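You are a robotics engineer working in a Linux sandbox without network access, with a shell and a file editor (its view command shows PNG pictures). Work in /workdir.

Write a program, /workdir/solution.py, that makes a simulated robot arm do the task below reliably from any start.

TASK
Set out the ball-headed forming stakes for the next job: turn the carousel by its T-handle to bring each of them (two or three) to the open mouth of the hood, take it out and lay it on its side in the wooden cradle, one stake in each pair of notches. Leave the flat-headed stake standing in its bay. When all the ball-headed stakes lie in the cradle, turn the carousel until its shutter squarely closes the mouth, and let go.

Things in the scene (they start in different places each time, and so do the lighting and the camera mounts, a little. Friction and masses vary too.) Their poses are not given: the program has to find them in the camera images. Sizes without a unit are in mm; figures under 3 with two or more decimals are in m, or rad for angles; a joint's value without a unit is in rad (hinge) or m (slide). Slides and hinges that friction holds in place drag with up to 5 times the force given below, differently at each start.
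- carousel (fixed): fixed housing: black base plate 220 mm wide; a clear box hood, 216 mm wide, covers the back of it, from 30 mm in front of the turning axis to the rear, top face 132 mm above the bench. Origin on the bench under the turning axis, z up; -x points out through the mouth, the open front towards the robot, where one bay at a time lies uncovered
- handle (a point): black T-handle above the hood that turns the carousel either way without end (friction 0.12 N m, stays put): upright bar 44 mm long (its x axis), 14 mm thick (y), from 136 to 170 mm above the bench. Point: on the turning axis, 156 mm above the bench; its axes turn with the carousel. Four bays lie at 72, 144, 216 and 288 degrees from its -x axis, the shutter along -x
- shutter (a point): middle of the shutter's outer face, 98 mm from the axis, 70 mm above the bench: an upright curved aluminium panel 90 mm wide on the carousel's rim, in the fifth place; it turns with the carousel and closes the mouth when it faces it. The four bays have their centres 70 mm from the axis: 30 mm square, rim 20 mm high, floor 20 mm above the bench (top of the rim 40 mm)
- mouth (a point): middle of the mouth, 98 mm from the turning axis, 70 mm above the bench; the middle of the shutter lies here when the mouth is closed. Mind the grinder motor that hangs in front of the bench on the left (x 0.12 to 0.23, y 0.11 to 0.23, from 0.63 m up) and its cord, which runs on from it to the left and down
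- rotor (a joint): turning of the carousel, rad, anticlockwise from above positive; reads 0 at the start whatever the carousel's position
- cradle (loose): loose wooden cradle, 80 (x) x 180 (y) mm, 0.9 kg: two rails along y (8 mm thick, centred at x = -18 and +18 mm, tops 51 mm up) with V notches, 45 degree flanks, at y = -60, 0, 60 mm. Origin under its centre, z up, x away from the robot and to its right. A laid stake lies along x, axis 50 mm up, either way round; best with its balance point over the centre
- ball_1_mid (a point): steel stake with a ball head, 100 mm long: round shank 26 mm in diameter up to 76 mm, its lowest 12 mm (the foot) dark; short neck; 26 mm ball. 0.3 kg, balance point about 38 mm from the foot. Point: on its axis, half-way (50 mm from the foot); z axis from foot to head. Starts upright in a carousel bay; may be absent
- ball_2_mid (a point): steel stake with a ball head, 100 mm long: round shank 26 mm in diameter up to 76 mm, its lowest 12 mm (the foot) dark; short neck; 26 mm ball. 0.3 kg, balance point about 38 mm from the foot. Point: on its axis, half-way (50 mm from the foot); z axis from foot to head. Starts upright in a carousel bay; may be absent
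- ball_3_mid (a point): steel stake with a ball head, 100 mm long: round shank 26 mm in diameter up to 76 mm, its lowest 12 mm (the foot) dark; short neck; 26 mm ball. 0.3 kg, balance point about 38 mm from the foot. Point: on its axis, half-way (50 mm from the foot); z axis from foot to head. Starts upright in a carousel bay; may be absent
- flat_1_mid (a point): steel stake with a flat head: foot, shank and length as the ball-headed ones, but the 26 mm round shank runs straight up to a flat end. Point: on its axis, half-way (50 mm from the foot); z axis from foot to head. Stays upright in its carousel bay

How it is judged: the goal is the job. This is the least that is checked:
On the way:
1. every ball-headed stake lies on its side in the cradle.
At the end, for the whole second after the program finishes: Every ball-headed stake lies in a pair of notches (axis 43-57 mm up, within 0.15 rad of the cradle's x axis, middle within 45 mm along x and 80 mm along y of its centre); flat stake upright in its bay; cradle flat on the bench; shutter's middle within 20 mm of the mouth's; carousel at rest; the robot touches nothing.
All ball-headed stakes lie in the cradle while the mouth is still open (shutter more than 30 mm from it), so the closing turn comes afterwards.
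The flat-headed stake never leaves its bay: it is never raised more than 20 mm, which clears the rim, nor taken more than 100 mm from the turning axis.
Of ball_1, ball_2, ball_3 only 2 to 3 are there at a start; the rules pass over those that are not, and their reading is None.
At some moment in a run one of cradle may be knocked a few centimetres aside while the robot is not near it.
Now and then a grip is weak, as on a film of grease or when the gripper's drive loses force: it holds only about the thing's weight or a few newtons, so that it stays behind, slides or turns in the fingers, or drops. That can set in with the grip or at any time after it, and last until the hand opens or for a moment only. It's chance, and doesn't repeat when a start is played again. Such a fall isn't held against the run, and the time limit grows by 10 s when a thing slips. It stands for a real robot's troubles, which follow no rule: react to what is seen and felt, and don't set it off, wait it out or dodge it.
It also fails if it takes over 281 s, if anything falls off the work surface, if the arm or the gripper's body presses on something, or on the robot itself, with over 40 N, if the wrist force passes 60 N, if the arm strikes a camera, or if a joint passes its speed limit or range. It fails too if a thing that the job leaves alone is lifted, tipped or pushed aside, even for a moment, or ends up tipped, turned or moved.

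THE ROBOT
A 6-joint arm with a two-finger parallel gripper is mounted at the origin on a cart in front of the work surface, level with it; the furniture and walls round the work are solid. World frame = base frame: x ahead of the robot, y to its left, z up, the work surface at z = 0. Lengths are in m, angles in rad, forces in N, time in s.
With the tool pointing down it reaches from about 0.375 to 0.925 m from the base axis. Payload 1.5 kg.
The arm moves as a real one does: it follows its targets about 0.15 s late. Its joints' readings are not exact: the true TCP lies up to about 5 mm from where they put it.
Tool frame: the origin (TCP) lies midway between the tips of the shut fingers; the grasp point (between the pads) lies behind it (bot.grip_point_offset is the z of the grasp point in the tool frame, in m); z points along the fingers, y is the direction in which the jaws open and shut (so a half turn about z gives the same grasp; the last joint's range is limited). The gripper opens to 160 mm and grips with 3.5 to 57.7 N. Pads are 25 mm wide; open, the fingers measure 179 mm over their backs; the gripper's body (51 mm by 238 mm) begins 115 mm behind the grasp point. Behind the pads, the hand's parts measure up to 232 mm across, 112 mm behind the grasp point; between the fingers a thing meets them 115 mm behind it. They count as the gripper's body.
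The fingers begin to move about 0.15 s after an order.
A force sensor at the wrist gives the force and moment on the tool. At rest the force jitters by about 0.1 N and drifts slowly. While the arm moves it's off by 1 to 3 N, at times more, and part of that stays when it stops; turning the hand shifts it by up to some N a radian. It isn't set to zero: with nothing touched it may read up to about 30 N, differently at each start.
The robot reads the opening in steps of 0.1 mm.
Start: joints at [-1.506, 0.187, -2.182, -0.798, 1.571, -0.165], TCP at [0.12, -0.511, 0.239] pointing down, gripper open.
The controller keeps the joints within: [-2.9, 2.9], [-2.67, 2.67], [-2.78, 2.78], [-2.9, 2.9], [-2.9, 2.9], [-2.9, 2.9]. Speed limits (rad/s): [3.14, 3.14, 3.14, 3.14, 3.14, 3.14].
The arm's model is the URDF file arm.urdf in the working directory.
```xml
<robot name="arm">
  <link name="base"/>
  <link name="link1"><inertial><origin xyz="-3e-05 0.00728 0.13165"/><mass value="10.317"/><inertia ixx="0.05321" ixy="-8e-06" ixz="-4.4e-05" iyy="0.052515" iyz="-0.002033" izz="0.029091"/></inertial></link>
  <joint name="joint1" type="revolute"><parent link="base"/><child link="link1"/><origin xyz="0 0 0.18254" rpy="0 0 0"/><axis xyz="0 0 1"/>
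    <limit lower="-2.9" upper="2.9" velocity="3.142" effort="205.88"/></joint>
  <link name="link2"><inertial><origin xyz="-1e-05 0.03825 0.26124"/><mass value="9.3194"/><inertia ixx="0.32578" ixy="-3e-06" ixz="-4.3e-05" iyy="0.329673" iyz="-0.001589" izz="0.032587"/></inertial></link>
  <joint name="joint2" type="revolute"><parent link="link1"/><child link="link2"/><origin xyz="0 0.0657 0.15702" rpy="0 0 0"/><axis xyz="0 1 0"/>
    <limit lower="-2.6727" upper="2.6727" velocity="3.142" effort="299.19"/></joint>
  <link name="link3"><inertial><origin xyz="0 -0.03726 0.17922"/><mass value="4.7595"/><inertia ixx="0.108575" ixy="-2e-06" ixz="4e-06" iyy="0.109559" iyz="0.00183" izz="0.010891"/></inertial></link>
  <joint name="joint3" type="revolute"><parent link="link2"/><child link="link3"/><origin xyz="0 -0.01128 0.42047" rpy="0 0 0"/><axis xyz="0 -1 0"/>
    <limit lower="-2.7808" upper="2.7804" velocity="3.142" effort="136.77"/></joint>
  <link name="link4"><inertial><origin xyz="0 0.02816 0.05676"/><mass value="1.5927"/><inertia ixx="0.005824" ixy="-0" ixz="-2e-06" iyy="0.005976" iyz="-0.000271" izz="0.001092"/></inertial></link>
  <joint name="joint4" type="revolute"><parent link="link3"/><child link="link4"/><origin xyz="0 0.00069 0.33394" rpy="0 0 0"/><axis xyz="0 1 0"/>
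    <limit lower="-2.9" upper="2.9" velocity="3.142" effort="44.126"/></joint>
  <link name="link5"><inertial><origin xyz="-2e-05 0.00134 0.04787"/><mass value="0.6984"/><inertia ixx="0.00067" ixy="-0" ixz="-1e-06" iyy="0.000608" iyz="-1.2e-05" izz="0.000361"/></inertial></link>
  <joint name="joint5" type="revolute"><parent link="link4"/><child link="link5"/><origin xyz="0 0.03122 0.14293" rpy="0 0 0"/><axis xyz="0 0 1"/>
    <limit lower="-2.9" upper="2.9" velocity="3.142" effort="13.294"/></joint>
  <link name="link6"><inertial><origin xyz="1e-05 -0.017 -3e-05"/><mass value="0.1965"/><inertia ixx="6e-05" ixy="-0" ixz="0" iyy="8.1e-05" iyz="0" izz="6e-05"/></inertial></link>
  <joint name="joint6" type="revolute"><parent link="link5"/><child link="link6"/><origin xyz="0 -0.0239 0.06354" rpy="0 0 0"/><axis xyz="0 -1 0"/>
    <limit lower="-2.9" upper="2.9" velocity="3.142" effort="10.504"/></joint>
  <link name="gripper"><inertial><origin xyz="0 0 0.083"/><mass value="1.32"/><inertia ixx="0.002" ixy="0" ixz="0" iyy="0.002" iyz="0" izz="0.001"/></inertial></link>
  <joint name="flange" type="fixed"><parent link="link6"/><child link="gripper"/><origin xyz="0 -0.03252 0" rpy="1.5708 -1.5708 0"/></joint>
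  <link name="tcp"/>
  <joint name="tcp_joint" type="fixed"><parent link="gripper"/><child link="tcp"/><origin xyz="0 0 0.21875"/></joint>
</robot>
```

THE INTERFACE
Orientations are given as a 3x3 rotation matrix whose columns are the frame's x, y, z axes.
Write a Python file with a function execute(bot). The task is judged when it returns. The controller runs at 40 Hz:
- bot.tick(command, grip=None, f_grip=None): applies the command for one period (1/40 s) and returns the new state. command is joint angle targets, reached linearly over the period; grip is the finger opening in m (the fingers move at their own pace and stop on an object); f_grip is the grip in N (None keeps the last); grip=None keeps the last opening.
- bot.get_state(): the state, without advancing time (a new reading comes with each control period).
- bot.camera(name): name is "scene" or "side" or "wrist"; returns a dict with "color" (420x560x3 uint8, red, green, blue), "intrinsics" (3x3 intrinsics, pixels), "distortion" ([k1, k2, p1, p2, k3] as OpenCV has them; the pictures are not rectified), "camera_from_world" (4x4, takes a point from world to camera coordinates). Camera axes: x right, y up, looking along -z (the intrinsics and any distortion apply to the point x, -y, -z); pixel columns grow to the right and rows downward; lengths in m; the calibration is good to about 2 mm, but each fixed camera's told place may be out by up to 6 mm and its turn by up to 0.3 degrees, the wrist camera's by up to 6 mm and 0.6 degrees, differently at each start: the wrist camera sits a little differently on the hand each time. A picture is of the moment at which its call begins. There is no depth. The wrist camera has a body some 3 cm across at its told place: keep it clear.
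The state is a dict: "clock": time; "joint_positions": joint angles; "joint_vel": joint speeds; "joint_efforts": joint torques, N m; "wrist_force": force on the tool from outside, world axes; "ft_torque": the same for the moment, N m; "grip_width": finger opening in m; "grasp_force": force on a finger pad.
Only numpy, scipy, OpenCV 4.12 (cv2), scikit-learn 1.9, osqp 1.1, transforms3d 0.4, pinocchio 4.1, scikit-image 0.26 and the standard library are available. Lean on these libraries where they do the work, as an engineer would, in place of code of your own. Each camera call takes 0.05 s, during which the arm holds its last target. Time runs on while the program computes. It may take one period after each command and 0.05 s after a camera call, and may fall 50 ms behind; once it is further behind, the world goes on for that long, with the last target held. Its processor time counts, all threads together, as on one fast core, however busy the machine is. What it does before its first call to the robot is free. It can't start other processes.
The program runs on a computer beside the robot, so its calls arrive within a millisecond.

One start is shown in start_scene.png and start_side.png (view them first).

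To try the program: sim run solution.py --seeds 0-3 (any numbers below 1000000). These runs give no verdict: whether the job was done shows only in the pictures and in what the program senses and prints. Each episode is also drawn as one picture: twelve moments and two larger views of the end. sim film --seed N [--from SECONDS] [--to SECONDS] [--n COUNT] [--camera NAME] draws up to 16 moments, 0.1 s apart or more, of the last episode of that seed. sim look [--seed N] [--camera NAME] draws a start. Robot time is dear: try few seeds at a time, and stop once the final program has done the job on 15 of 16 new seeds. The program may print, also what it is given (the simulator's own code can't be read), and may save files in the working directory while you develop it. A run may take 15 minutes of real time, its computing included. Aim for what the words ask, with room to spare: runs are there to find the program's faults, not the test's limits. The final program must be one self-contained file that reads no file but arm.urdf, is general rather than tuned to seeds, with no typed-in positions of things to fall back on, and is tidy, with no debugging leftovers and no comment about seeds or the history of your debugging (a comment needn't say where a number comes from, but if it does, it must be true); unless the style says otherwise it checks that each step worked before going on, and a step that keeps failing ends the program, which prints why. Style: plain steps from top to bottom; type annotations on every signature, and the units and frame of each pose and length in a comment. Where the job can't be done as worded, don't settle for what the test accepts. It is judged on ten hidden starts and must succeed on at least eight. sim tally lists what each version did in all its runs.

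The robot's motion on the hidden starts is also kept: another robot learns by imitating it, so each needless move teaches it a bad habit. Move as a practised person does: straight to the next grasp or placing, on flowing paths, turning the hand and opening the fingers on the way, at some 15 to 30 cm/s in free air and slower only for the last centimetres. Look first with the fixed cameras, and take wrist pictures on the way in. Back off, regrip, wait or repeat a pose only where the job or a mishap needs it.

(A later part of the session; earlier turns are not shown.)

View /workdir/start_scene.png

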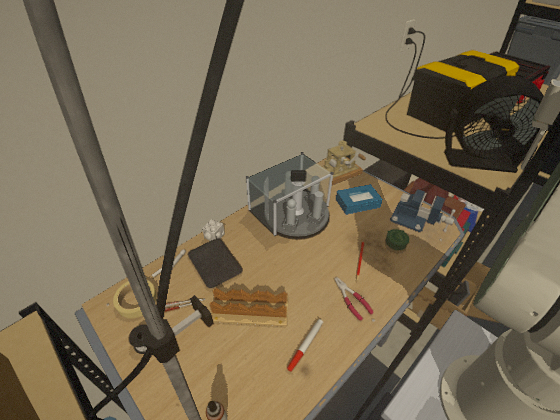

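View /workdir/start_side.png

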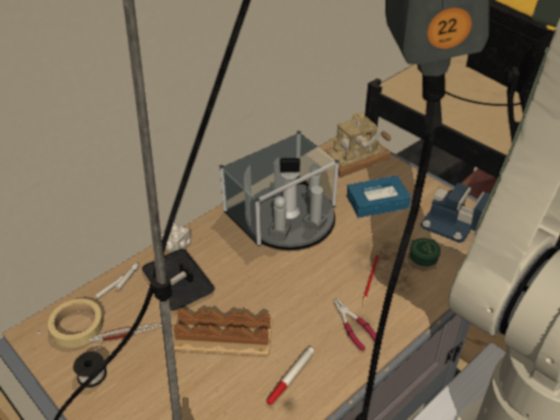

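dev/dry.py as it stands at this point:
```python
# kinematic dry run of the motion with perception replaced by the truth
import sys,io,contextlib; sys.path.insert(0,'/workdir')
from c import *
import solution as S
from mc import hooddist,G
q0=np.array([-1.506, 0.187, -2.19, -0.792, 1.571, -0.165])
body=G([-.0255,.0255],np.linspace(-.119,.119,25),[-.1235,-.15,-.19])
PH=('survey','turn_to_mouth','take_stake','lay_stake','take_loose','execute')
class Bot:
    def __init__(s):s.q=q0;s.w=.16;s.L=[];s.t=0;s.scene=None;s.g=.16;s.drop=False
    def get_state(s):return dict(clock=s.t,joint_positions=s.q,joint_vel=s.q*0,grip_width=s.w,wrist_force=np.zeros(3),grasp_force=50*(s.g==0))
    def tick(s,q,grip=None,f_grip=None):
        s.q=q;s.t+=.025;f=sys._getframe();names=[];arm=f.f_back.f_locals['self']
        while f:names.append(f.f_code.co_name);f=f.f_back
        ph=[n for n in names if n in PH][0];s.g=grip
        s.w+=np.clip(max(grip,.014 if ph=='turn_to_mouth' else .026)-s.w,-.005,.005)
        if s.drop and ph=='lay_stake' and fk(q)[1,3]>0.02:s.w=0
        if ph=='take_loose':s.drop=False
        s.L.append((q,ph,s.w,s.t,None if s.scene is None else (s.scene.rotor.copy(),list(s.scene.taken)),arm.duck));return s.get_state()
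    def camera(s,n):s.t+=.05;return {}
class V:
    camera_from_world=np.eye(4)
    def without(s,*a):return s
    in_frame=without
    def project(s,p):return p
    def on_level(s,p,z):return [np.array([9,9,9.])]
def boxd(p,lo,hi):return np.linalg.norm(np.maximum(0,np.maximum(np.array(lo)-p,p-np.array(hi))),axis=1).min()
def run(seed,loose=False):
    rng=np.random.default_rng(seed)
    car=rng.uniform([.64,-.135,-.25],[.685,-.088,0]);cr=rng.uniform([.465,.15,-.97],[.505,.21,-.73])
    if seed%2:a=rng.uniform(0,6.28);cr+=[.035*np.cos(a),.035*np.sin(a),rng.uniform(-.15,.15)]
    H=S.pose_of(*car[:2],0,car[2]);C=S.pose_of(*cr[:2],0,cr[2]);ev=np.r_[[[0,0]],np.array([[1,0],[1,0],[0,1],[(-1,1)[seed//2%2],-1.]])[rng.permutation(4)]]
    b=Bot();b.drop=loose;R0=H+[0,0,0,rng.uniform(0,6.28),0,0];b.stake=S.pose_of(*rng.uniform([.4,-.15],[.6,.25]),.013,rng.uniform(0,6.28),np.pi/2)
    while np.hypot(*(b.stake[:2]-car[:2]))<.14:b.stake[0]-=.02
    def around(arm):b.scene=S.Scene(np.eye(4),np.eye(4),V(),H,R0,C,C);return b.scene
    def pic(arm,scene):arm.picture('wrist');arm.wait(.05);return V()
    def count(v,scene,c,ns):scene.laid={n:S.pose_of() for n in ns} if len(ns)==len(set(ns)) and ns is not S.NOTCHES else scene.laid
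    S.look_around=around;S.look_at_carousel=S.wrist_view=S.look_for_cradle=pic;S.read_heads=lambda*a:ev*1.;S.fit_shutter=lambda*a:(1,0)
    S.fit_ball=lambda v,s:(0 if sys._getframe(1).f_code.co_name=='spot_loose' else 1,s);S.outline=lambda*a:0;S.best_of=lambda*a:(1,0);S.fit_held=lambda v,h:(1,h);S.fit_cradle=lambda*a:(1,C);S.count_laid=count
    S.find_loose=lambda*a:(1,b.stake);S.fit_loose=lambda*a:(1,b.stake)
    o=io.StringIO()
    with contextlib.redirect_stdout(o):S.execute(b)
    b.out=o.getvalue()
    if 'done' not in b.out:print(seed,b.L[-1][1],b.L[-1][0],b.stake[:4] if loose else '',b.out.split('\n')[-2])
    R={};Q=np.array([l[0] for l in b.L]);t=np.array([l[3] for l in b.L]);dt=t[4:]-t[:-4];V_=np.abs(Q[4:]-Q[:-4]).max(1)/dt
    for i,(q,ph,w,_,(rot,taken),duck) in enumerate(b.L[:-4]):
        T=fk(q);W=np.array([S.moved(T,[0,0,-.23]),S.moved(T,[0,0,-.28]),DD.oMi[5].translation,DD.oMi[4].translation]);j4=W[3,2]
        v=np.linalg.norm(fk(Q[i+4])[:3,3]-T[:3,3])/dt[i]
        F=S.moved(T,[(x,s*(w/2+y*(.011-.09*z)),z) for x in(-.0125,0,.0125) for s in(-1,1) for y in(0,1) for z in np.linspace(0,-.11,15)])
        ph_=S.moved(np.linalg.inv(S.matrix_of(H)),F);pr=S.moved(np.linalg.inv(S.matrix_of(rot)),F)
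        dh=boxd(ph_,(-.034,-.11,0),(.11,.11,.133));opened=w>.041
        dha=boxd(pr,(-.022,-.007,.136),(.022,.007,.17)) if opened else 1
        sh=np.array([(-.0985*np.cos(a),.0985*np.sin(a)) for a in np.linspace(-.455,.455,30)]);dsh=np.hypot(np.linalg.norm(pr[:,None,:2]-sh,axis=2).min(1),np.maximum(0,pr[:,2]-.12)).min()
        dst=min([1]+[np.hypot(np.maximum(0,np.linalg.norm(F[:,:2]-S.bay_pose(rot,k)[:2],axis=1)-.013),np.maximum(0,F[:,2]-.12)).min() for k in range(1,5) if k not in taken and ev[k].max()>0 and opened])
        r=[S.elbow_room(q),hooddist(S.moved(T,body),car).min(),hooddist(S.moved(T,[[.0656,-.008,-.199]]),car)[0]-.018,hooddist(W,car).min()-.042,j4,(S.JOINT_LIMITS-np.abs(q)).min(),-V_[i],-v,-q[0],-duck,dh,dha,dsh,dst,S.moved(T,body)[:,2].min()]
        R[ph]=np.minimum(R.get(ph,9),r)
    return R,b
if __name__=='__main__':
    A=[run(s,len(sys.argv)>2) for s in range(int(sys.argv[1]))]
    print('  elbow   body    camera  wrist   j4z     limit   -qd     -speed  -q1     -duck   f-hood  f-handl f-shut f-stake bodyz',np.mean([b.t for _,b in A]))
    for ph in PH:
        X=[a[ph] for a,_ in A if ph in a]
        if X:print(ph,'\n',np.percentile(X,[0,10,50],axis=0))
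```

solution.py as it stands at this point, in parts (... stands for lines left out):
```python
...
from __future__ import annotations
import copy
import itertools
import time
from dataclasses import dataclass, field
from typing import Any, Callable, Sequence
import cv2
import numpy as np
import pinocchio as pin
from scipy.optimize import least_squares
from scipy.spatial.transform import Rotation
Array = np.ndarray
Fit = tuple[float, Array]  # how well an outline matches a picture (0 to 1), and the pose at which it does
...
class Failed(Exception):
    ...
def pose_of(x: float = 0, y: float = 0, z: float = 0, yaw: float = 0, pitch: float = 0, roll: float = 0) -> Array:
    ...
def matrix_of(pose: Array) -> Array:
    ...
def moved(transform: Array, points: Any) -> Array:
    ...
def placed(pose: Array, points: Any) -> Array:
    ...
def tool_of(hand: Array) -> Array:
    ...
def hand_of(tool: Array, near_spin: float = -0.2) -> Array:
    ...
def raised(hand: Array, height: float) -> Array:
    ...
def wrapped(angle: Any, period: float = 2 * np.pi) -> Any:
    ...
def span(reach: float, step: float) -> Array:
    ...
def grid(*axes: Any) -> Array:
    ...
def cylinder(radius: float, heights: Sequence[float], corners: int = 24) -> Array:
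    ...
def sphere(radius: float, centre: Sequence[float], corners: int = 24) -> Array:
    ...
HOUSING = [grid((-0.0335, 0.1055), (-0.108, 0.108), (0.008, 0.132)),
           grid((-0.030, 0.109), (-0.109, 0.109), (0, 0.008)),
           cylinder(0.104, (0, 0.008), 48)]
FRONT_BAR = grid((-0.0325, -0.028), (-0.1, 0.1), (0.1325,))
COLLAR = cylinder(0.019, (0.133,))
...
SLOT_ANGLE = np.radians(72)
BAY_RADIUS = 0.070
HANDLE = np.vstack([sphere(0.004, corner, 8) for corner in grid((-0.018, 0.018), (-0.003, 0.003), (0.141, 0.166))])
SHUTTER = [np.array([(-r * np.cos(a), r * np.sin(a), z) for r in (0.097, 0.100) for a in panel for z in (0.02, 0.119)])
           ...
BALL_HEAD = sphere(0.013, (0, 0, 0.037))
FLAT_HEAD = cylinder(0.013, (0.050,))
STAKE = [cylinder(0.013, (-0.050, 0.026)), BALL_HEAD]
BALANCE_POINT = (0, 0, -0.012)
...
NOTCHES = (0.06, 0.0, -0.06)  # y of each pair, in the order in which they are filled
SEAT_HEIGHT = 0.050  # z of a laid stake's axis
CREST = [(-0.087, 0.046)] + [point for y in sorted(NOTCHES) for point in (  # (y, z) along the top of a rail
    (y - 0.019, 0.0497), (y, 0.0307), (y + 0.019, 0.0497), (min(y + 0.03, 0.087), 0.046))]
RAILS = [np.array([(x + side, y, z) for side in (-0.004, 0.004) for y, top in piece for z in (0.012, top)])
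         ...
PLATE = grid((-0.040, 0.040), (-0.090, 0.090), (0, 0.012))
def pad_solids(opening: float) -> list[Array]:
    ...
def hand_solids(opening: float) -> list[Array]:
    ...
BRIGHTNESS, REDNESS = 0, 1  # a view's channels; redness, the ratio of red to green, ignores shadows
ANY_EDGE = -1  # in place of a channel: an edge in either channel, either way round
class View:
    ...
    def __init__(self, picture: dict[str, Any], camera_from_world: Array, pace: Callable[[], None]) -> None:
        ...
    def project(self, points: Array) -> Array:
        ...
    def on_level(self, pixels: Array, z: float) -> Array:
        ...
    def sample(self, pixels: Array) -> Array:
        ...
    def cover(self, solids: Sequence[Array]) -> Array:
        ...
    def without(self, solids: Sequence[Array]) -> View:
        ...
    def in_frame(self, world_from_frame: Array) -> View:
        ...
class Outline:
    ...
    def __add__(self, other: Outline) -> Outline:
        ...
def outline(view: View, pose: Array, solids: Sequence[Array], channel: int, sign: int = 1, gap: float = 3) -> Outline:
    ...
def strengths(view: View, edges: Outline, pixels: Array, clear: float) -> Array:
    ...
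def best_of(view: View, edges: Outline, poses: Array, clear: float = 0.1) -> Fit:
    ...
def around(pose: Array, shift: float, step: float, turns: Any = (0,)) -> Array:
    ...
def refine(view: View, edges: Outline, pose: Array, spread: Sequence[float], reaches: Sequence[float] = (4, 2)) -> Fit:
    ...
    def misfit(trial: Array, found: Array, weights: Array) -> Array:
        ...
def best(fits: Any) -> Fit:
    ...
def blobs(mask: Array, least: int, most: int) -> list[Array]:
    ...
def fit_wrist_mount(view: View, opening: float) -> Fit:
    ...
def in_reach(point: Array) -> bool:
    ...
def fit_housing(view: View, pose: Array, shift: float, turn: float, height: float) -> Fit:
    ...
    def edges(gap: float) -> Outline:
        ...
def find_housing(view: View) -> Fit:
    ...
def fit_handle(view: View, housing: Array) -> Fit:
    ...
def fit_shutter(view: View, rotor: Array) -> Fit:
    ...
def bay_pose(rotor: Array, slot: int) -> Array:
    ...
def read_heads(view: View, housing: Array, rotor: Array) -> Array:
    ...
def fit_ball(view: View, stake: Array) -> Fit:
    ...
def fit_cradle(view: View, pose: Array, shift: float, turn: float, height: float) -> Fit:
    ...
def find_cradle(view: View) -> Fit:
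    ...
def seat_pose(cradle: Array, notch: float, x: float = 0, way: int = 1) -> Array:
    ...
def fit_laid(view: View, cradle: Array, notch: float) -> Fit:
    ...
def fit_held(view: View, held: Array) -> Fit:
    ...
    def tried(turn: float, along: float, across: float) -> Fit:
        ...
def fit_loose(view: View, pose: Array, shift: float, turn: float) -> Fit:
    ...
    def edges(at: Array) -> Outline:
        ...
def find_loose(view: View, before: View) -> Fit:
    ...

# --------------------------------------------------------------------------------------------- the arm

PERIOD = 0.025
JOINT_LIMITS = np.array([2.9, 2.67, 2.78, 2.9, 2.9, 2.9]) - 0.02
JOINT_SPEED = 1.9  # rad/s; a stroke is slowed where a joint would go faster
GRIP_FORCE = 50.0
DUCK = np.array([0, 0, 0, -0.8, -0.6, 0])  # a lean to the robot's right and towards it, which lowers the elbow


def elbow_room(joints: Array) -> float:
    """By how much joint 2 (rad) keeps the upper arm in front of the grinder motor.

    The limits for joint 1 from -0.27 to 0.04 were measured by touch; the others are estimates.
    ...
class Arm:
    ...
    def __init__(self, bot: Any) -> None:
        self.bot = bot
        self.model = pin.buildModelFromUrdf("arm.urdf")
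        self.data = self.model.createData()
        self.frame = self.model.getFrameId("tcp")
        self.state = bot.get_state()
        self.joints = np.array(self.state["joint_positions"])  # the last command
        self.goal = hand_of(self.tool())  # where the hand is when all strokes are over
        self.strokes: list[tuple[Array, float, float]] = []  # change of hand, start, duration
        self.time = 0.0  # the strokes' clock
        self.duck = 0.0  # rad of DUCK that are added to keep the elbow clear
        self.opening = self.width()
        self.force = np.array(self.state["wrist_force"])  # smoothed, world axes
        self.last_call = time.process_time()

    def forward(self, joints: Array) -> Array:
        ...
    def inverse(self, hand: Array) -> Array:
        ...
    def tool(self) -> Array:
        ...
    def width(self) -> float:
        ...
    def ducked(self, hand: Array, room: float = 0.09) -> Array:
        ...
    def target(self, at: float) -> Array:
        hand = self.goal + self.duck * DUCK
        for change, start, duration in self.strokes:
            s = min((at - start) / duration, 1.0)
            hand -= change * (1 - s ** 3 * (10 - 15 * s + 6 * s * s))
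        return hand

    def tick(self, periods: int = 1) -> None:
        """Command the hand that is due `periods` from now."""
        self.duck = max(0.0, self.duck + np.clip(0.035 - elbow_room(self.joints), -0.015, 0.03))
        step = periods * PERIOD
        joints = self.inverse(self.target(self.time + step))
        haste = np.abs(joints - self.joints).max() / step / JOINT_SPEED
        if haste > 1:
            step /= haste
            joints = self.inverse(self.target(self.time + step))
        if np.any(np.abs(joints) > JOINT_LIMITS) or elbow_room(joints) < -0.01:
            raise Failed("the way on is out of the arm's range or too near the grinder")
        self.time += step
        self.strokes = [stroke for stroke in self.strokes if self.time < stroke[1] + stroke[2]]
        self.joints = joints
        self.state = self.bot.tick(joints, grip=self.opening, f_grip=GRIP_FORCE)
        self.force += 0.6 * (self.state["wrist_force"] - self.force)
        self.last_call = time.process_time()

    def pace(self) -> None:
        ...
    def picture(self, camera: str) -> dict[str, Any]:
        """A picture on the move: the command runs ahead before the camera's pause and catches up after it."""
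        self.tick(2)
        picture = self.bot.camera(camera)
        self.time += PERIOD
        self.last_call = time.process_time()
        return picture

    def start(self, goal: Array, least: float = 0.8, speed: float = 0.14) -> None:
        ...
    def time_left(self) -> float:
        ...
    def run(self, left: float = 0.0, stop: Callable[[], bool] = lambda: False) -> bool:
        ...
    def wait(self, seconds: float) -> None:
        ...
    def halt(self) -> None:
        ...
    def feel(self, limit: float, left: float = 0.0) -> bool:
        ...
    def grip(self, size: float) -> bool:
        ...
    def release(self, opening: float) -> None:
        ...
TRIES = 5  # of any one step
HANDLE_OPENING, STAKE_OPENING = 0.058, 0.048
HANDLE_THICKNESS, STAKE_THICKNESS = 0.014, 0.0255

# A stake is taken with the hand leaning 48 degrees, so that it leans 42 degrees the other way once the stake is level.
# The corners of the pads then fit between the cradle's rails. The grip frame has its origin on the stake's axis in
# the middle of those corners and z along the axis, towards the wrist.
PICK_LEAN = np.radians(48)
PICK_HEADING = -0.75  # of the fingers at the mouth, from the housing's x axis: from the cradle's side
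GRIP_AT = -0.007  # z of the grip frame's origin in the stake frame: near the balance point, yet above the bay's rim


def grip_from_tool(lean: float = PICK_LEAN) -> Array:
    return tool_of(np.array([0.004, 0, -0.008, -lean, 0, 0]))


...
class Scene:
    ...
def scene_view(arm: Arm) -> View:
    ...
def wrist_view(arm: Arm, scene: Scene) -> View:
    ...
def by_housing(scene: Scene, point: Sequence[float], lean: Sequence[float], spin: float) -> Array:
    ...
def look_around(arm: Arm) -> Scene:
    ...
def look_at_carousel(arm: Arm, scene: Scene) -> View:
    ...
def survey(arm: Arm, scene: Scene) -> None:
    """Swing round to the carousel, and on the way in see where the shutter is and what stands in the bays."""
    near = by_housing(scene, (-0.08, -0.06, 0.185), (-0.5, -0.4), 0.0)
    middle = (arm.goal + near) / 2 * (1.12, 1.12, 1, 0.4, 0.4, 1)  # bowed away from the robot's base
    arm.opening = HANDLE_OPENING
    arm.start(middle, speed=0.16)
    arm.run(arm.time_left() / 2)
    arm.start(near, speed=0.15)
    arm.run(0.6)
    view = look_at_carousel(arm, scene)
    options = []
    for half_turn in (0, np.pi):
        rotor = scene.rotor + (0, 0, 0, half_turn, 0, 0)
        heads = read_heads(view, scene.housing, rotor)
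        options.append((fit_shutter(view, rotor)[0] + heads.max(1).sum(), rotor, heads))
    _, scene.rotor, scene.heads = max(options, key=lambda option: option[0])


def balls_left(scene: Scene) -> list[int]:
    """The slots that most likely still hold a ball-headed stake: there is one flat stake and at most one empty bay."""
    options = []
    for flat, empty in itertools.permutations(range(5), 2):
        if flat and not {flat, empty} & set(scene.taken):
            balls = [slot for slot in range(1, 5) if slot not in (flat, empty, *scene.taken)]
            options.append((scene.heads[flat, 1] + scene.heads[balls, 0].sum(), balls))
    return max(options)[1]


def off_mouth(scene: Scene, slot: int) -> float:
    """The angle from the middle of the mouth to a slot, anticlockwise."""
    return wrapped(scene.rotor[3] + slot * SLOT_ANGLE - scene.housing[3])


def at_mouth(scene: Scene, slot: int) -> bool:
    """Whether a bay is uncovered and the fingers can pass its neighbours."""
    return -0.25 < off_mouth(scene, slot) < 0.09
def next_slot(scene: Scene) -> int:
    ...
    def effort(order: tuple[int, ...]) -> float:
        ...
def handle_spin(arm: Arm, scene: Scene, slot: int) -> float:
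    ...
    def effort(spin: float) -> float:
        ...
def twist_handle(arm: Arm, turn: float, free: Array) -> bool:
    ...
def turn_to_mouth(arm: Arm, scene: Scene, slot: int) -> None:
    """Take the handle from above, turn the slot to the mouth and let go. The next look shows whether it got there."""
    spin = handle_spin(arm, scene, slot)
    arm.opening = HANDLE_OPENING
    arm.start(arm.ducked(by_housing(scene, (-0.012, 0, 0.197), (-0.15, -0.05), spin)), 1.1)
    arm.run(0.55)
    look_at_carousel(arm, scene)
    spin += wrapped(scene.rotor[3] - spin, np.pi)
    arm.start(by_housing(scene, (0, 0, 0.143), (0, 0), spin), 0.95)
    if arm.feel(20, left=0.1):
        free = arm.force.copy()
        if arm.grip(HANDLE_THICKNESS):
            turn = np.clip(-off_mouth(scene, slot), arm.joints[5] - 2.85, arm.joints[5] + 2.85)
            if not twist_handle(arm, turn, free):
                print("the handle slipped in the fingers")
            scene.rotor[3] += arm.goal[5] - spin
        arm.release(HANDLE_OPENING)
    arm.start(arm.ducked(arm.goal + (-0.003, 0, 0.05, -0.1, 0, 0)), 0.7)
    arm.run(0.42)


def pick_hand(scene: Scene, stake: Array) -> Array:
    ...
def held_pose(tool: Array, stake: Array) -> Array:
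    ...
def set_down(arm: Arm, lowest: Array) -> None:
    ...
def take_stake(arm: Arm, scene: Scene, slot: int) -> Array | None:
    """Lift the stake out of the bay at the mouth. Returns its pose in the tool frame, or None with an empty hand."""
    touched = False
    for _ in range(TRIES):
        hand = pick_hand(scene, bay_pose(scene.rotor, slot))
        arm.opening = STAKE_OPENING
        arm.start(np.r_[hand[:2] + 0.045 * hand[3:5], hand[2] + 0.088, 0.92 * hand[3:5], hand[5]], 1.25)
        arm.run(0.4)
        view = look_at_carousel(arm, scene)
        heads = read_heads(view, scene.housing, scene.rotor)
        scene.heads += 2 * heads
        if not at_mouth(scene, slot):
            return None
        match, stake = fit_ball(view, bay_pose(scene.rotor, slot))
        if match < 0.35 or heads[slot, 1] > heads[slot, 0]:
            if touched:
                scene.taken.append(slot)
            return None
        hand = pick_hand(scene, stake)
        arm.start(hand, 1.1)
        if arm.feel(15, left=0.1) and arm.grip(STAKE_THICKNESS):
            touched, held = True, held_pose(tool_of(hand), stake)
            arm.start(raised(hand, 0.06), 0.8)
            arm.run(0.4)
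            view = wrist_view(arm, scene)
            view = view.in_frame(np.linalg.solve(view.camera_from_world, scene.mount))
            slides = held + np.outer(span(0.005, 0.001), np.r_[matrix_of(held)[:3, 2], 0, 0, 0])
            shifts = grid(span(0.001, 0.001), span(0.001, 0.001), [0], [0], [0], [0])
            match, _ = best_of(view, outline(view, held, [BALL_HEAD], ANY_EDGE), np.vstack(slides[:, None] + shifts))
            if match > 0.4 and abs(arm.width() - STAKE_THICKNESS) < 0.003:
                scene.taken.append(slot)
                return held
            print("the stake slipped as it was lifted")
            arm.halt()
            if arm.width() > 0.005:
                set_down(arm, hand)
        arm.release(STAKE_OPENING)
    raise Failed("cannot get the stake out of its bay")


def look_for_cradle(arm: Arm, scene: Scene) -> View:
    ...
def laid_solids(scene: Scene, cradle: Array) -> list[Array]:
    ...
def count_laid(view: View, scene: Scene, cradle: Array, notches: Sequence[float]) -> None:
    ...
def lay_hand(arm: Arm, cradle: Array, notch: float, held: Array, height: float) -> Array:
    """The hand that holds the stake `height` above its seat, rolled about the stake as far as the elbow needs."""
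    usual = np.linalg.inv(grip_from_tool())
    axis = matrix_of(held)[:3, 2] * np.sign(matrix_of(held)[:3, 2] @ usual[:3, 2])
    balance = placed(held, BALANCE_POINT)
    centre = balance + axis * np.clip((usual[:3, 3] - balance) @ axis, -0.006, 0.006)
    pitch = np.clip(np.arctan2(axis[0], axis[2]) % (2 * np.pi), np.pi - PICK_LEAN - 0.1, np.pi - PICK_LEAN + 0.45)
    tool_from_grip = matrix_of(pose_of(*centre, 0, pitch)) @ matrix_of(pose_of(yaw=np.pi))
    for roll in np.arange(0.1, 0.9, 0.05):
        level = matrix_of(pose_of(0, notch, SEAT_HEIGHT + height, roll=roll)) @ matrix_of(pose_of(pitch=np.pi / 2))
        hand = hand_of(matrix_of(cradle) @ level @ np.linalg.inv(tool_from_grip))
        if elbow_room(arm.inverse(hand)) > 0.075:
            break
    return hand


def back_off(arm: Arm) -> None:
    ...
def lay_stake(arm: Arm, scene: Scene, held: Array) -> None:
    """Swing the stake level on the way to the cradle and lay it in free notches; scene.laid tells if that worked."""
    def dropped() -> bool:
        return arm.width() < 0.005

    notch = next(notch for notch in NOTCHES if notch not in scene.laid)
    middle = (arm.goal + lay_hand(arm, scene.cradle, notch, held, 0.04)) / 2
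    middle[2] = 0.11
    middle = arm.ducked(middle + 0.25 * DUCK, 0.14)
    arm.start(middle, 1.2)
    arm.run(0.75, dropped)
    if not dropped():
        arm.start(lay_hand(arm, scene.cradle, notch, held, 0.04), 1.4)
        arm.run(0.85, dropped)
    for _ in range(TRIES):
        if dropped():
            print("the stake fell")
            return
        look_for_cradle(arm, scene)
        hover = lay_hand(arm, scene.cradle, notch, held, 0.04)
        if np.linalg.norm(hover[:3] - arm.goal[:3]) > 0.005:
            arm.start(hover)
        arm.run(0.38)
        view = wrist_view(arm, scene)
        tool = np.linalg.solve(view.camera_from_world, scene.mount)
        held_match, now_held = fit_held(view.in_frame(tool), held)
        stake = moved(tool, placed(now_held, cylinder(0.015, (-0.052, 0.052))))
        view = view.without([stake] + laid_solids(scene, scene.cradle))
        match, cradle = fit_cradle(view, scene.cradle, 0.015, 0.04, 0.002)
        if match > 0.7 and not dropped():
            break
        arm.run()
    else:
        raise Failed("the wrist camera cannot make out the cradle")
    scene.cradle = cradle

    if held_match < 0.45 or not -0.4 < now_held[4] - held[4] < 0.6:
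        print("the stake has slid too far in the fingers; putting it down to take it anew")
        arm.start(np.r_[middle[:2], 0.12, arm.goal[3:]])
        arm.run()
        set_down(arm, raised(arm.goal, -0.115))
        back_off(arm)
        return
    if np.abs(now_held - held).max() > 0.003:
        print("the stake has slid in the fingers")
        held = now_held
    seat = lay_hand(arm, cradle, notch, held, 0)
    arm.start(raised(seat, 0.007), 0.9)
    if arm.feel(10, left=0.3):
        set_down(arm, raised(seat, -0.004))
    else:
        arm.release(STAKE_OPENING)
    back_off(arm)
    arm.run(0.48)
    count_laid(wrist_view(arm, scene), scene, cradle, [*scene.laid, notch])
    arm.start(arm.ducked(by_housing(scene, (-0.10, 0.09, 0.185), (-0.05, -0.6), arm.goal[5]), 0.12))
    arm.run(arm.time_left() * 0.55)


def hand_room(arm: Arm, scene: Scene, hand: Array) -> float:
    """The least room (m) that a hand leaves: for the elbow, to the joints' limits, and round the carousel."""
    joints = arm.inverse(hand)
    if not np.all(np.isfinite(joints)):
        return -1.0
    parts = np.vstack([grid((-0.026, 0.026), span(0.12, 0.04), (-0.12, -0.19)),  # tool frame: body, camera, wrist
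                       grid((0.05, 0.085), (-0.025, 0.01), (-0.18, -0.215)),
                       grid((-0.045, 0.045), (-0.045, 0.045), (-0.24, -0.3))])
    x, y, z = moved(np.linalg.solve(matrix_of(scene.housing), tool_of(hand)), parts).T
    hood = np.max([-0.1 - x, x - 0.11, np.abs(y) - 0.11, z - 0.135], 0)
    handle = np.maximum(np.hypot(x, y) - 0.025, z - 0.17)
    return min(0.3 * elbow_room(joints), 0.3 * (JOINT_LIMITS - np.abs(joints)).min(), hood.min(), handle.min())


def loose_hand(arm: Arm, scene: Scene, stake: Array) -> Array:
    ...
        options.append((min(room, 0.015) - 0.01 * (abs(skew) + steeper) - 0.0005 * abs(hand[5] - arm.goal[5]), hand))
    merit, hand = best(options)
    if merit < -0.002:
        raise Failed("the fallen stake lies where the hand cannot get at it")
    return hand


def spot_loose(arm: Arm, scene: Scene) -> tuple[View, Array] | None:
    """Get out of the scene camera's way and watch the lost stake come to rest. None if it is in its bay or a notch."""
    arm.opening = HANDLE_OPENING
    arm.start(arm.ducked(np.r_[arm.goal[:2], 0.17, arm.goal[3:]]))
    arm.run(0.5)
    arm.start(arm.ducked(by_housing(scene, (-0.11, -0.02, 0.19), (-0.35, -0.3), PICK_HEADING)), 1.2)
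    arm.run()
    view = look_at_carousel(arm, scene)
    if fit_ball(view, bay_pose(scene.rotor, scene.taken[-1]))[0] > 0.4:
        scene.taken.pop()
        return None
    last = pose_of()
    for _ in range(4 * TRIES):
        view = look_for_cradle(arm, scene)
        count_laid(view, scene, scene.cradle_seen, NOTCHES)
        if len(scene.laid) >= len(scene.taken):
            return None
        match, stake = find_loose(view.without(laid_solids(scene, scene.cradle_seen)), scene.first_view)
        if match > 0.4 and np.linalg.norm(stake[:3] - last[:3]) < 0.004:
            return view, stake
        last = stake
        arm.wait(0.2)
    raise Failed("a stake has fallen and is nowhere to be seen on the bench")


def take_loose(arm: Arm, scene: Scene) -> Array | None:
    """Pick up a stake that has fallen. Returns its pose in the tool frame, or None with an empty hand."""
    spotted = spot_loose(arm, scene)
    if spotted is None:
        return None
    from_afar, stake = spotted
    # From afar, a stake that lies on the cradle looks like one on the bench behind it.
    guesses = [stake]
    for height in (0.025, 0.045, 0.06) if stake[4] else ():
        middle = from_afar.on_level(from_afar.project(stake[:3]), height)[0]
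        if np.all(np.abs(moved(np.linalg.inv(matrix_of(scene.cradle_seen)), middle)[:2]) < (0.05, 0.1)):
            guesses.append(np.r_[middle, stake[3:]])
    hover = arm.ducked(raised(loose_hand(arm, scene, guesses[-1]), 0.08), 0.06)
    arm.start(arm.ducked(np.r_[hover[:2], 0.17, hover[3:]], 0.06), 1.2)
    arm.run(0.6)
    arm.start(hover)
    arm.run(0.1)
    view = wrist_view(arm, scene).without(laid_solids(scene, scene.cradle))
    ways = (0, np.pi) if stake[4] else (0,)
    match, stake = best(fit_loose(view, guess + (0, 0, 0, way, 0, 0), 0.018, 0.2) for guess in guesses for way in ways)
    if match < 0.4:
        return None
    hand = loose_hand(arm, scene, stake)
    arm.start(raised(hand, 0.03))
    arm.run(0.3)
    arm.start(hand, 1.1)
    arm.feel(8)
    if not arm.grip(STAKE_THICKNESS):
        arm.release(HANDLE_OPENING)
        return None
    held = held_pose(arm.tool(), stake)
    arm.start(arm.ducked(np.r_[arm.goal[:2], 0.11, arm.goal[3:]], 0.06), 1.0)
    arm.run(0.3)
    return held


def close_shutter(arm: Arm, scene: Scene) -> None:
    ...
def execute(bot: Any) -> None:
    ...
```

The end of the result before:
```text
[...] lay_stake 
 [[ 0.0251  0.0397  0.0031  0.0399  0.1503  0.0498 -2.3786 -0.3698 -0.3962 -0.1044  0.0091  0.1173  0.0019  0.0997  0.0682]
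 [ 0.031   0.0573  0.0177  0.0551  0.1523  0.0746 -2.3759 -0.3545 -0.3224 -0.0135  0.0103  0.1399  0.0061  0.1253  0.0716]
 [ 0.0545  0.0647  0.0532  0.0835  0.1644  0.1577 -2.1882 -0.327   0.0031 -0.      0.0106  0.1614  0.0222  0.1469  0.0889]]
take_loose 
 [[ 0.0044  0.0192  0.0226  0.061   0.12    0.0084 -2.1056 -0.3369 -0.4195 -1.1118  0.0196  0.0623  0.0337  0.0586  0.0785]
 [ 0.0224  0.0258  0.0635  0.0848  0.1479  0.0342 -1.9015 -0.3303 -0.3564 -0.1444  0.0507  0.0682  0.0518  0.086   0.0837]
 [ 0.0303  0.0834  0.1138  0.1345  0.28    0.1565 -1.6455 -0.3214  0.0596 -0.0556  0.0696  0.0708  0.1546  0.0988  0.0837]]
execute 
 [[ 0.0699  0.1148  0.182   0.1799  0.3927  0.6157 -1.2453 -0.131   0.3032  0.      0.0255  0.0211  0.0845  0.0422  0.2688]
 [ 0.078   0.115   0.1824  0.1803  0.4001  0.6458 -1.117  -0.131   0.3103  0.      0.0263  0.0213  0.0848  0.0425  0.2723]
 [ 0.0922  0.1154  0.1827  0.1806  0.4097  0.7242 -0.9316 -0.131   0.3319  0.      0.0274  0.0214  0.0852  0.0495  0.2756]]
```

```bash
cd /workdir; python - <<'E'
s=open('solution.py').read()
def rep(a,b):
    global s
    assert a in s,a
    s=s.replace(a,b)
rep('''    def tick(self, periods: int = 1) -> None:
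        """Command the hand that is due `periods` from now."""
''','''    def tick(self) -> None:
''')
rep("        step = periods * PERIOD\n","        step, self.stride = self.stride, PERIOD\n")
rep('''        self.tick(2)
        picture = self.bot.camera(camera)
        self.time += PERIOD
''','''        self.stride = 2 * PERIOD
        self.tick()
        picture = self.bot.camera(camera)
        self.stride = 2 * PERIOD
''')
rep("        self.duck = 0.0 ","        self.stride = PERIOD  # by how much the next command advances it\n        self.duck = 0.0 ")
rep("hand[:2] + 0.045 * hand[3:5], hand[2] + 0.088, 0.92","hand[:2] + 0.05 * hand[3:5], hand[2] + 0.1, 0.92")
rep("        arm.start(hand, 1.1)\n        if arm.feel(15","        arm.start(hand, 1.2)\n        if arm.feel(15")
rep('''                scene.taken.append(slot)
                return held
''','''                scene.taken.append(slot)
                arm.start(arm.ducked(by_housing(scene, (*FREE_SPOT, 0.11), (-0.3, -0.05), hand[5]), 0.14), 1.1)
                arm.run(0.7)
                return held
''')
rep('''    middle = (arm.goal + lay_hand(arm, scene.cradle, notch, held, 0.04)) / 2
    middle[2] = 0.11
    middle = arm.ducked(middle + 0.25 * DUCK, 0.14)
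    arm.start(middle, 1.2)
    arm.run(0.75, dropped)
    if not dropped():
        arm.start(lay_hand(arm, scene.cradle, notch, held, 0.04), 1.4)
''','''    if not dropped():
        arm.start(lay_hand(arm, scene.cradle, notch, held, 0.04), 1.4)
''')
rep("arm.start(np.r_[middle[:2], 0.12, arm.goal[3:]])","arm.start(by_housing(scene, (*FREE_SPOT, 0.12), (-0.1, -0.4), arm.goal[5]))")
rep("GRIP_AT = -0.007 ","FREE_SPOT = (-0.175, 0.09)  # x, y in the housing frame: out from the mouth, past the shutter, towards the cradle\nGRIP_AT = -0.007 ")
rep("(-0.10, 0.09, 0.185), (-0.05, -0.6), arm.goal[5]), 0.12))\n    arm.run(arm.time_left() * 0.55)","(-0.10, 0.09, 0.185), (-0.05, -0.6), arm.goal[5]), 0.12), 1.4)\n    arm.run(arm.time_left() * 0.48)")
rep("(-0.15, -0.05), spin)), 1.1)","(-0.15, -0.05), spin)), 1.25)")
rep('''    hood = np.max([-0.1 - x, x - 0.11, np.abs(y) - 0.11, z - 0.135], 0)
    handle = np.maximum(np.hypot(x, y) - 0.025, z - 0.17)
    return min(0.3 * elbow_room(joints), 0.3 * (JOINT_LIMITS - np.abs(joints)).min(), hood.min(), handle.min())
''','''    hood = np.max([-0.036 - x, x - 0.11, np.abs(y) - 0.11, z - 0.135], 0)
    rotor = np.maximum(np.hypot(x, y) - 0.1, z - 0.12)
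    handle = np.maximum(np.hypot(x, y) - 0.025, z - 0.17)
    return min(0.2 * elbow_room(joints), 0.2 * (JOINT_LIMITS - np.abs(joints)).min(), np.min([hood, rotor, handle]))
''')
a=s.index("    options = []\n    for way, skew");b=s.index("def spot_loose")
s=s[:a]+'''    options = []
    for way, skew, steeper, roll in grid((0, np.pi), span(0.3, 0.15), (0, 0.25, 0.5, 0.7), span(0.15, 0.15)):
        if stake[4]:
            level = matrix_of(pose_of(*placed(stake, BALANCE_POINT), stake[3] + way + skew, 0, roll))
            hand = hand_of(level @ matrix_of(pose_of(pitch=np.pi / 2)) @ grip_from_tool(PICK_LEAN + steeper))
        else:
            grip = pose_of(*stake[:2], stake[2] + GRIP_AT, PICK_HEADING + way / 2 + 2 * skew)
            hand = hand_of(matrix_of(grip) @ grip_from_tool(PICK_LEAN - steeper / 2))
        options.append((abs(skew) + steeper + 2 * abs(roll) + 0.1 * abs(hand[5] - PICK_HEADING), hand))
    for _, hand in sorted(options, key=lambda option: option[0]):
        arm.pace()
        if hand_room(arm, scene, hand) > 0.01 and hand_room(arm, scene, arm.ducked(raised(hand, 0.08), 0.06)) > 0.01:
            return hand
    raise Failed("the fallen stake lies where the hand cannot get at it")


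'''+s[b:]
rep("arm.start(arm.ducked(np.r_[hover[:2], 0.17, hover[3:]], 0.06), 1.2)\n    arm.run(0.6)","arm.start(arm.ducked(np.r_[hover[:2], 0.13, hover[3:]], 0.06), 1.2)\n    arm.run(0.6)")
rep("arm.start(arm.ducked(np.r_[arm.goal[:2], 0.17, arm.goal[3:]]))\n    arm.run(0.5)","arm.start(arm.ducked(np.r_[arm.goal[:2], max(arm.goal[2], 0.12), arm.goal[3:]]))\n    arm.run(0.5)")
rep("(-0.11, -0.02, 0.19), (-0.35, -0.3)","(-0.11, -0.02, 0.19), (-0.25, -0.3)")
open('solution.py','w').write(s)
s=open('dev/dry.py').read()
rep("        ph_=S.moved","        if ph!='turn_to_mouth' and w<.03 and T[2,3]>.085:F=np.r_[F,S.moved(T@np.linalg.inv(S.grip_from_tool()),S.cylinder(.013,(-.043,0,.057),8))]\n        ph_=S.moved")
open('dev/dry.py','w').write(s)
E
python dev/dry.py 30 & python dev/dry.py 60 loose > /tmp/l.txt; wait; grep -A3 -E "^[0-9]|^lay_s|^take_loose" /tmp/l.txt
```

```text
  elbow   body    camera  wrist   j4z     limit   -qd     -speed  -q1     -duck   f-hood  f-handl f-shut f-stake bodyz 36.34083333333236
survey 
 [[ 0.1646  0.175   0.2434  0.2466  0.386   0.3585 -0.8807 -0.3217  0.6873  0.      0.0587  0.0856  0.0696  0.0796  0.2338]
 [ 0.1669  0.176   0.2439  0.2474  0.3883  0.3841 -0.8398 -0.3191  0.6946 -0.      0.0595  0.0871  0.0739  0.0806  0.2342]
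 [ 0.1755  0.1792  0.2457  0.2502  0.3937  0.4331 -0.792  -0.316   0.7282 -0.      0.0627  0.0922  0.1506  0.0842  0.2348]]
turn_to_mouth 
 [[ 0.0438  0.0619  0.0791  0.1211  0.372   0.0894 -2.3061 -0.2945  0.2633  0.      0.01    0.0111  0.0468  0.0276  0.1429]
 [ 0.0617  0.0688  0.0809  0.1241  0.3735  0.3475 -1.9693 -0.2866  0.2655 -0.      0.01    0.0116  0.0497  0.0276  0.145 ]
 [ 0.0692  0.0808  0.0881  0.1328  0.3796  0.4312 -1.819  -0.2675  0.3007 -0.      0.01    0.0145  0.055   0.0277  0.1511]]
take_stake 
 [[ 0.0662  0.0298  0.1096  0.1081  0.1011  0.14   -1.9066 -0.2387 -0.0556  0.      0.0017  0.0147  0.0107  0.0085  0.1187]
 [ 0.0711  0.0307  0.11    0.1089  0.1028  0.2177 -1.9006 -0.2381 -0.0405 -0.      0.0029  0.0152  0.0107  0.0085  0.1187]
 [ 0.08    0.0307  0.11    0.1089  0.1152  0.3158 -1.8022 -0.2373  0.0141 -0.      0.0032  0.0153  0.0132  0.0085  0.1187]]
lay_stake 
 [[ 0.0124  0.0441  0.0031  0.0399  0.2176  0.0757 -2.3781 -0.3429 -0.0384 -0.1586  0.0407  0.1136  0.0303  0.0968  0.0683]
 [ 0.0212  0.063   0.0177  0.0551  0.2196  0.1212 -2.3751 -0.3395 -0.0138 -0.0918  0.0415  0.1255  0.0307  0.1144  0.0713]
 [ 0.0307  0.0825  0.046   0.0791  0.2304  0.1904 -1.927  -0.3264  0.0243 -0.0149  0.0418  0.1422  0.0335  0.1285  0.0829]]
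execute 
 [[ 0.0699  0.1147  0.182   0.1799  0.3924  0.6157 -1.2526 -0.131   0.3032  0.      0.0255  0.0211  0.0845  0.042   0.2688]
 [ 0.0766  0.115   0.1824  0.1803  0.4     0.6349 -1.1186 -0.131   0.3112 -0.      0.0262  0.0213  0.0847  0.0424  0.2719]
 [ 0.0917  0.1154  0.1828  0.1806  0.41    0.7272 -0.9253 -0.131   0.3315 -0.      0.0274  0.0214  0.0852  0.0495  0.2756]]
0 lay_stake [ 0.0648  0.7168 -1.5607 -0.1456  1.8299  0.0901] [0.587  0.1763 0.013  0.0172] stopped: the way on is out of the arm's range or too near the grinder
4 take_loose [ 0.0578  0.7128 -1.65   -0.1632  1.9281  0.3856] [0.5088 0.2109 0.013  2.9965] stopped: the way on is out of the arm's range or too near the grinder
46 lay_stake [ 0.1323  0.784  -1.3839  0.0482  1.7325  0.138 ] [0.5497 0.2022 0.013  3.1346] stopped: the way on is out of the arm's range or too near the grinder
57 take_loose [ 0.1099  0.7661 -1.7528 -0.3163  1.9248  0.39  ] [0.4965 0.2295 0.013  6.0363] stopped: the way on is out of the arm's range or too near the grinder
  elbow   body    camera  wrist   j4z     limit   -qd     -speed  -q1     -duck   f-hood  f-handl f-shut f-stake bodyz 44.72833333333188
survey 
 [[ 0.1645  0.1748  0.2433  0.2464  0.3857  0.3404 -0.8955 -0.3225  0.6804  0.      0.0585  0.084   0.0696  0.0785  0.2338]
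--
lay_stake 
 [[ 0.002   0.0238 -0.0067  0.036   0.1797  0.0272 -2.6003 -0.3412 -0.2759 -0.3019  0.0167  0.1106  0.0115  0.0935  0.0648]
 [ 0.0218  0.0403  0.0156  0.0546  0.2174  0.0751 -2.3758 -0.3339 -0.124  -0.1711  0.0408  0.1252  0.0303  0.1099  0.0687]
 [ 0.0329  0.0677  0.0447  0.0798  0.2291  0.176  -1.9758 -0.3201  0.0111 -0.002   0.0418  0.1426  0.0309  0.1263  0.0851]]
take_loose 
 [[ 0.0057  0.      0.0236  0.0334  0.0892  0.0138 -2.1223 -0.298  -0.3057 -1.0175  0.0137  0.0505  0.0115  0.0513  0.0651]
 [ 0.0158  0.0156  0.0476  0.078   0.145   0.0698 -1.9014 -0.285  -0.1607 -0.2505  0.0466  0.0606  0.0575  0.0677  0.0837]
 [ 0.0292  0.0521  0.0781  0.1123  0.2409  0.1996 -1.6438 -0.2658  0.1133 -0.0666  0.0742  0.0685  0.15    0.0886  0.0837]]
```

```bash
cd /workdir; sed -i 's/dh=boxd(ph_,(-.034,-.11,0),(.11,.11,.133))/dh=min(boxd(ph_,(-.034,-.11,.122),(.11,.11,.133)),boxd(ph_,(-.036,.1,0),(.11,.112,.136)))/' dev/dry.py
sed -i 's/(\*FREE_SPOT, 0.11), (-0.3, -0.05), hand/(*FREE_SPOT, 0.11), (-0.3, -0.2), hand/; s/if elbow_room(arm.inverse(hand)) > 0.075:/if elbow_room(arm.inverse(hand)) > 0.07 + 0.7 * height:/; s/DUCK = np.array(\[0, 0, 0, -0.8, -0.6, 0\])/DUCK = np.array([0, 0, 0, -0.5, -0.85, 0])/' solution.py
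python dev/dry.py 30 & python dev/dry.py 60 loose > /tmp/l.txt; wait; grep -A3 -E "^[0-9]|^lay_s|^take_loose" /tmp/l.txt
```

```text
  elbow   body    camera  wrist   j4z     limit   -qd     -speed  -q1     -duck   f-hood  f-handl f-shut f-stake bodyz 36.42249999999902
survey 
 [[ 0.1646  0.175   0.2434  0.2466  0.386   0.3585 -0.8807 -0.3217  0.6873  0.      0.0587  0.0856  0.0696  0.0796  0.2338]
 [ 0.1669  0.176   0.2439  0.2474  0.3883  0.3841 -0.8398 -0.3191  0.6946 -0.      0.0595  0.0871  0.0739  0.0806  0.2342]
 [ 0.1755  0.1792  0.2457  0.2502  0.3937  0.4331 -0.792  -0.316   0.7282 -0.      0.0627  0.0922  0.1506  0.0842  0.2348]]
turn_to_mouth 
 [[ 0.0442  0.0541  0.0548  0.1001  0.3726  0.0595 -2.3136 -0.2945  0.2633  0.      0.01    0.0071  0.0467  0.0276  0.131 ]
 [ 0.0588  0.0614  0.0616  0.1065  0.375   0.3466 -1.9457 -0.2872  0.2655 -0.      0.01    0.009   0.0499  0.0276  0.1371]
 [ 0.068   0.0729  0.0679  0.112   0.3809  0.4417 -1.8366 -0.2675  0.3007 -0.      0.01    0.0145  0.0555  0.0277  0.1473]]
take_stake 
 [[ 0.0479  0.0298  0.1096  0.1081  0.1011  0.14   -2.1638 -0.2387 -0.0554  0.      0.01    0.0126  0.0107  0.0085  0.1187]
 [ 0.0542  0.0307  0.11    0.1089  0.1028  0.2138 -2.0693 -0.2381 -0.0405 -0.      0.0111  0.0137  0.0107  0.0085  0.1187]
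 [ 0.0671  0.0307  0.11    0.1089  0.1152  0.3158 -1.8697 -0.2373  0.014  -0.      0.0111  0.0151  0.0132  0.0085  0.1187]]
lay_stake 
 [[ 0.0308  0.0441  0.0031  0.0399  0.223   0.0822 -2.3797 -0.343  -0.0483 -0.0161  0.0407  0.102   0.0303  0.0942  0.0552]
 [ 0.041   0.0572  0.0145  0.0551  0.2252  0.1221 -2.3515 -0.3395 -0.0189 -0.      0.0416  0.1152  0.0309  0.1074  0.0623]
 [ 0.054   0.074   0.0346  0.0723  0.2357  0.1867 -1.8303 -0.3263  0.0236 -0.      0.0418  0.1307  0.0337  0.1203  0.0758]]
execute 
 [[ 0.0742  0.1149  0.1816  0.1798  0.4174  0.7007 -1.0427 -0.131   0.3115  0.      0.0244  0.0211  0.0839  0.041   0.2596]
 [ 0.0821  0.1152  0.1817  0.1801  0.4214  0.7136 -0.9446 -0.131   0.3204 -0.      0.0251  0.0212  0.0842  0.0415  0.2661]
 [ 0.0931  0.1157  0.1818  0.1809  0.4248  0.7922 -0.7299 -0.131   0.3391 -0.      0.0265  0.0213  0.0847  0.0516  0.2725]]
0 lay_stake [ 0.0122  0.6793 -1.6979 -0.2899  1.966   0.0414] [0.587  0.1763 0.013  0.0172] stopped: the way on is out of the arm's range or too near the grinder
4 take_loose [ 0.0698  0.719  -1.6123 -0.113   1.8996  0.2536] [0.5088 0.2109 0.013  2.9965] stopped: the way on is out of the arm's range or too near the grinder
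5 take_loose [-0.1235  0.6129 -1.8835 -0.2173  1.5422 -0.0976] [0.4469 0.024  0.013  6.1179] stopped: the way on is out of the arm's range or too near the grinder
27 take_loose [-0.011   0.6688 -2.081  -0.5715  2.0363  0.4275] [0.4364 0.1942 0.013  5.6964] stopped: the way on is out of the arm's range or too near the grinder
46 lay_stake [ 0.1064  0.7561 -1.4552 -0.0274  1.7934  0.1201] [0.5497 0.2022 0.013  3.1346] stopped: the way on is out of the arm's range or too near the grinder
50 take_loose [ 0.0259  0.6887 -2.0064 -0.5666  2.1217  0.5108] [0.4532 0.2447 0.013  2.4952] stopped: the way on is out of the arm's range or too near the grinder
54 take_loose [ 0.1874  0.8345 -1.8824 -0.8691  0.982  -1.056 ] [0.5863 0.0398 0.013  4.4695] stopped: the way on is out of the arm's range or too near the grinder
57 take_loose [ 0.044   0.6982 -1.8705 -0.4089  2.0588  0.4401] [0.4965 0.2295 0.013  6.0363] stopped: the way on is out of the arm's range or too near the grinder
  elbow   body    camera  wrist   j4z     limit   -qd     -speed  -q1     -duck   f-hood  f-handl f-shut f-stake bodyz 42.63291666666533
survey 
 [[ 0.1645  0.1748  0.2433  0.2464  0.3857  0.3404 -0.8955 -0.3225  0.6804  0.      0.0585  0.084   0.0696  0.0785  0.2338]
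--
lay_stake 
 [[ 0.0111  0.0183 -0.0067  0.036   0.1797  0.027  -2.3797 -0.3413 -0.2257 -0.3574  0.0106  0.1003  0.0112  0.0844  0.0554]
 [ 0.0221  0.0324  0.0135  0.0546  0.2236  0.0751 -2.375  -0.3356 -0.1064 -0.1113  0.0408  0.1139  0.0303  0.1039  0.0621]
 [ 0.054   0.0619  0.0358  0.0768  0.234   0.1828 -1.8919 -0.3195  0.0111 -0.      0.0418  0.1316  0.0337  0.1206  0.0762]]
take_loose 
 [[ 0.0012  0.      0.0236  0.0334  0.0892  0.0146 -1.9042 -0.2979 -0.3057 -1.0231  0.01    0.0492  0.0085  0.0449  0.0584]
 [ 0.0138  0.0134  0.0448  0.0734  0.1481  0.0698 -1.9005 -0.2853 -0.1534 -0.1982  0.0436  0.0594  0.0549  0.0677  0.0737]
 [ 0.0292  0.0375  0.0593  0.0939  0.2555  0.2006 -1.567  -0.2658  0.1145 -0.0755  0.0711  0.0684  0.1499  0.0885  0.0837]]
```

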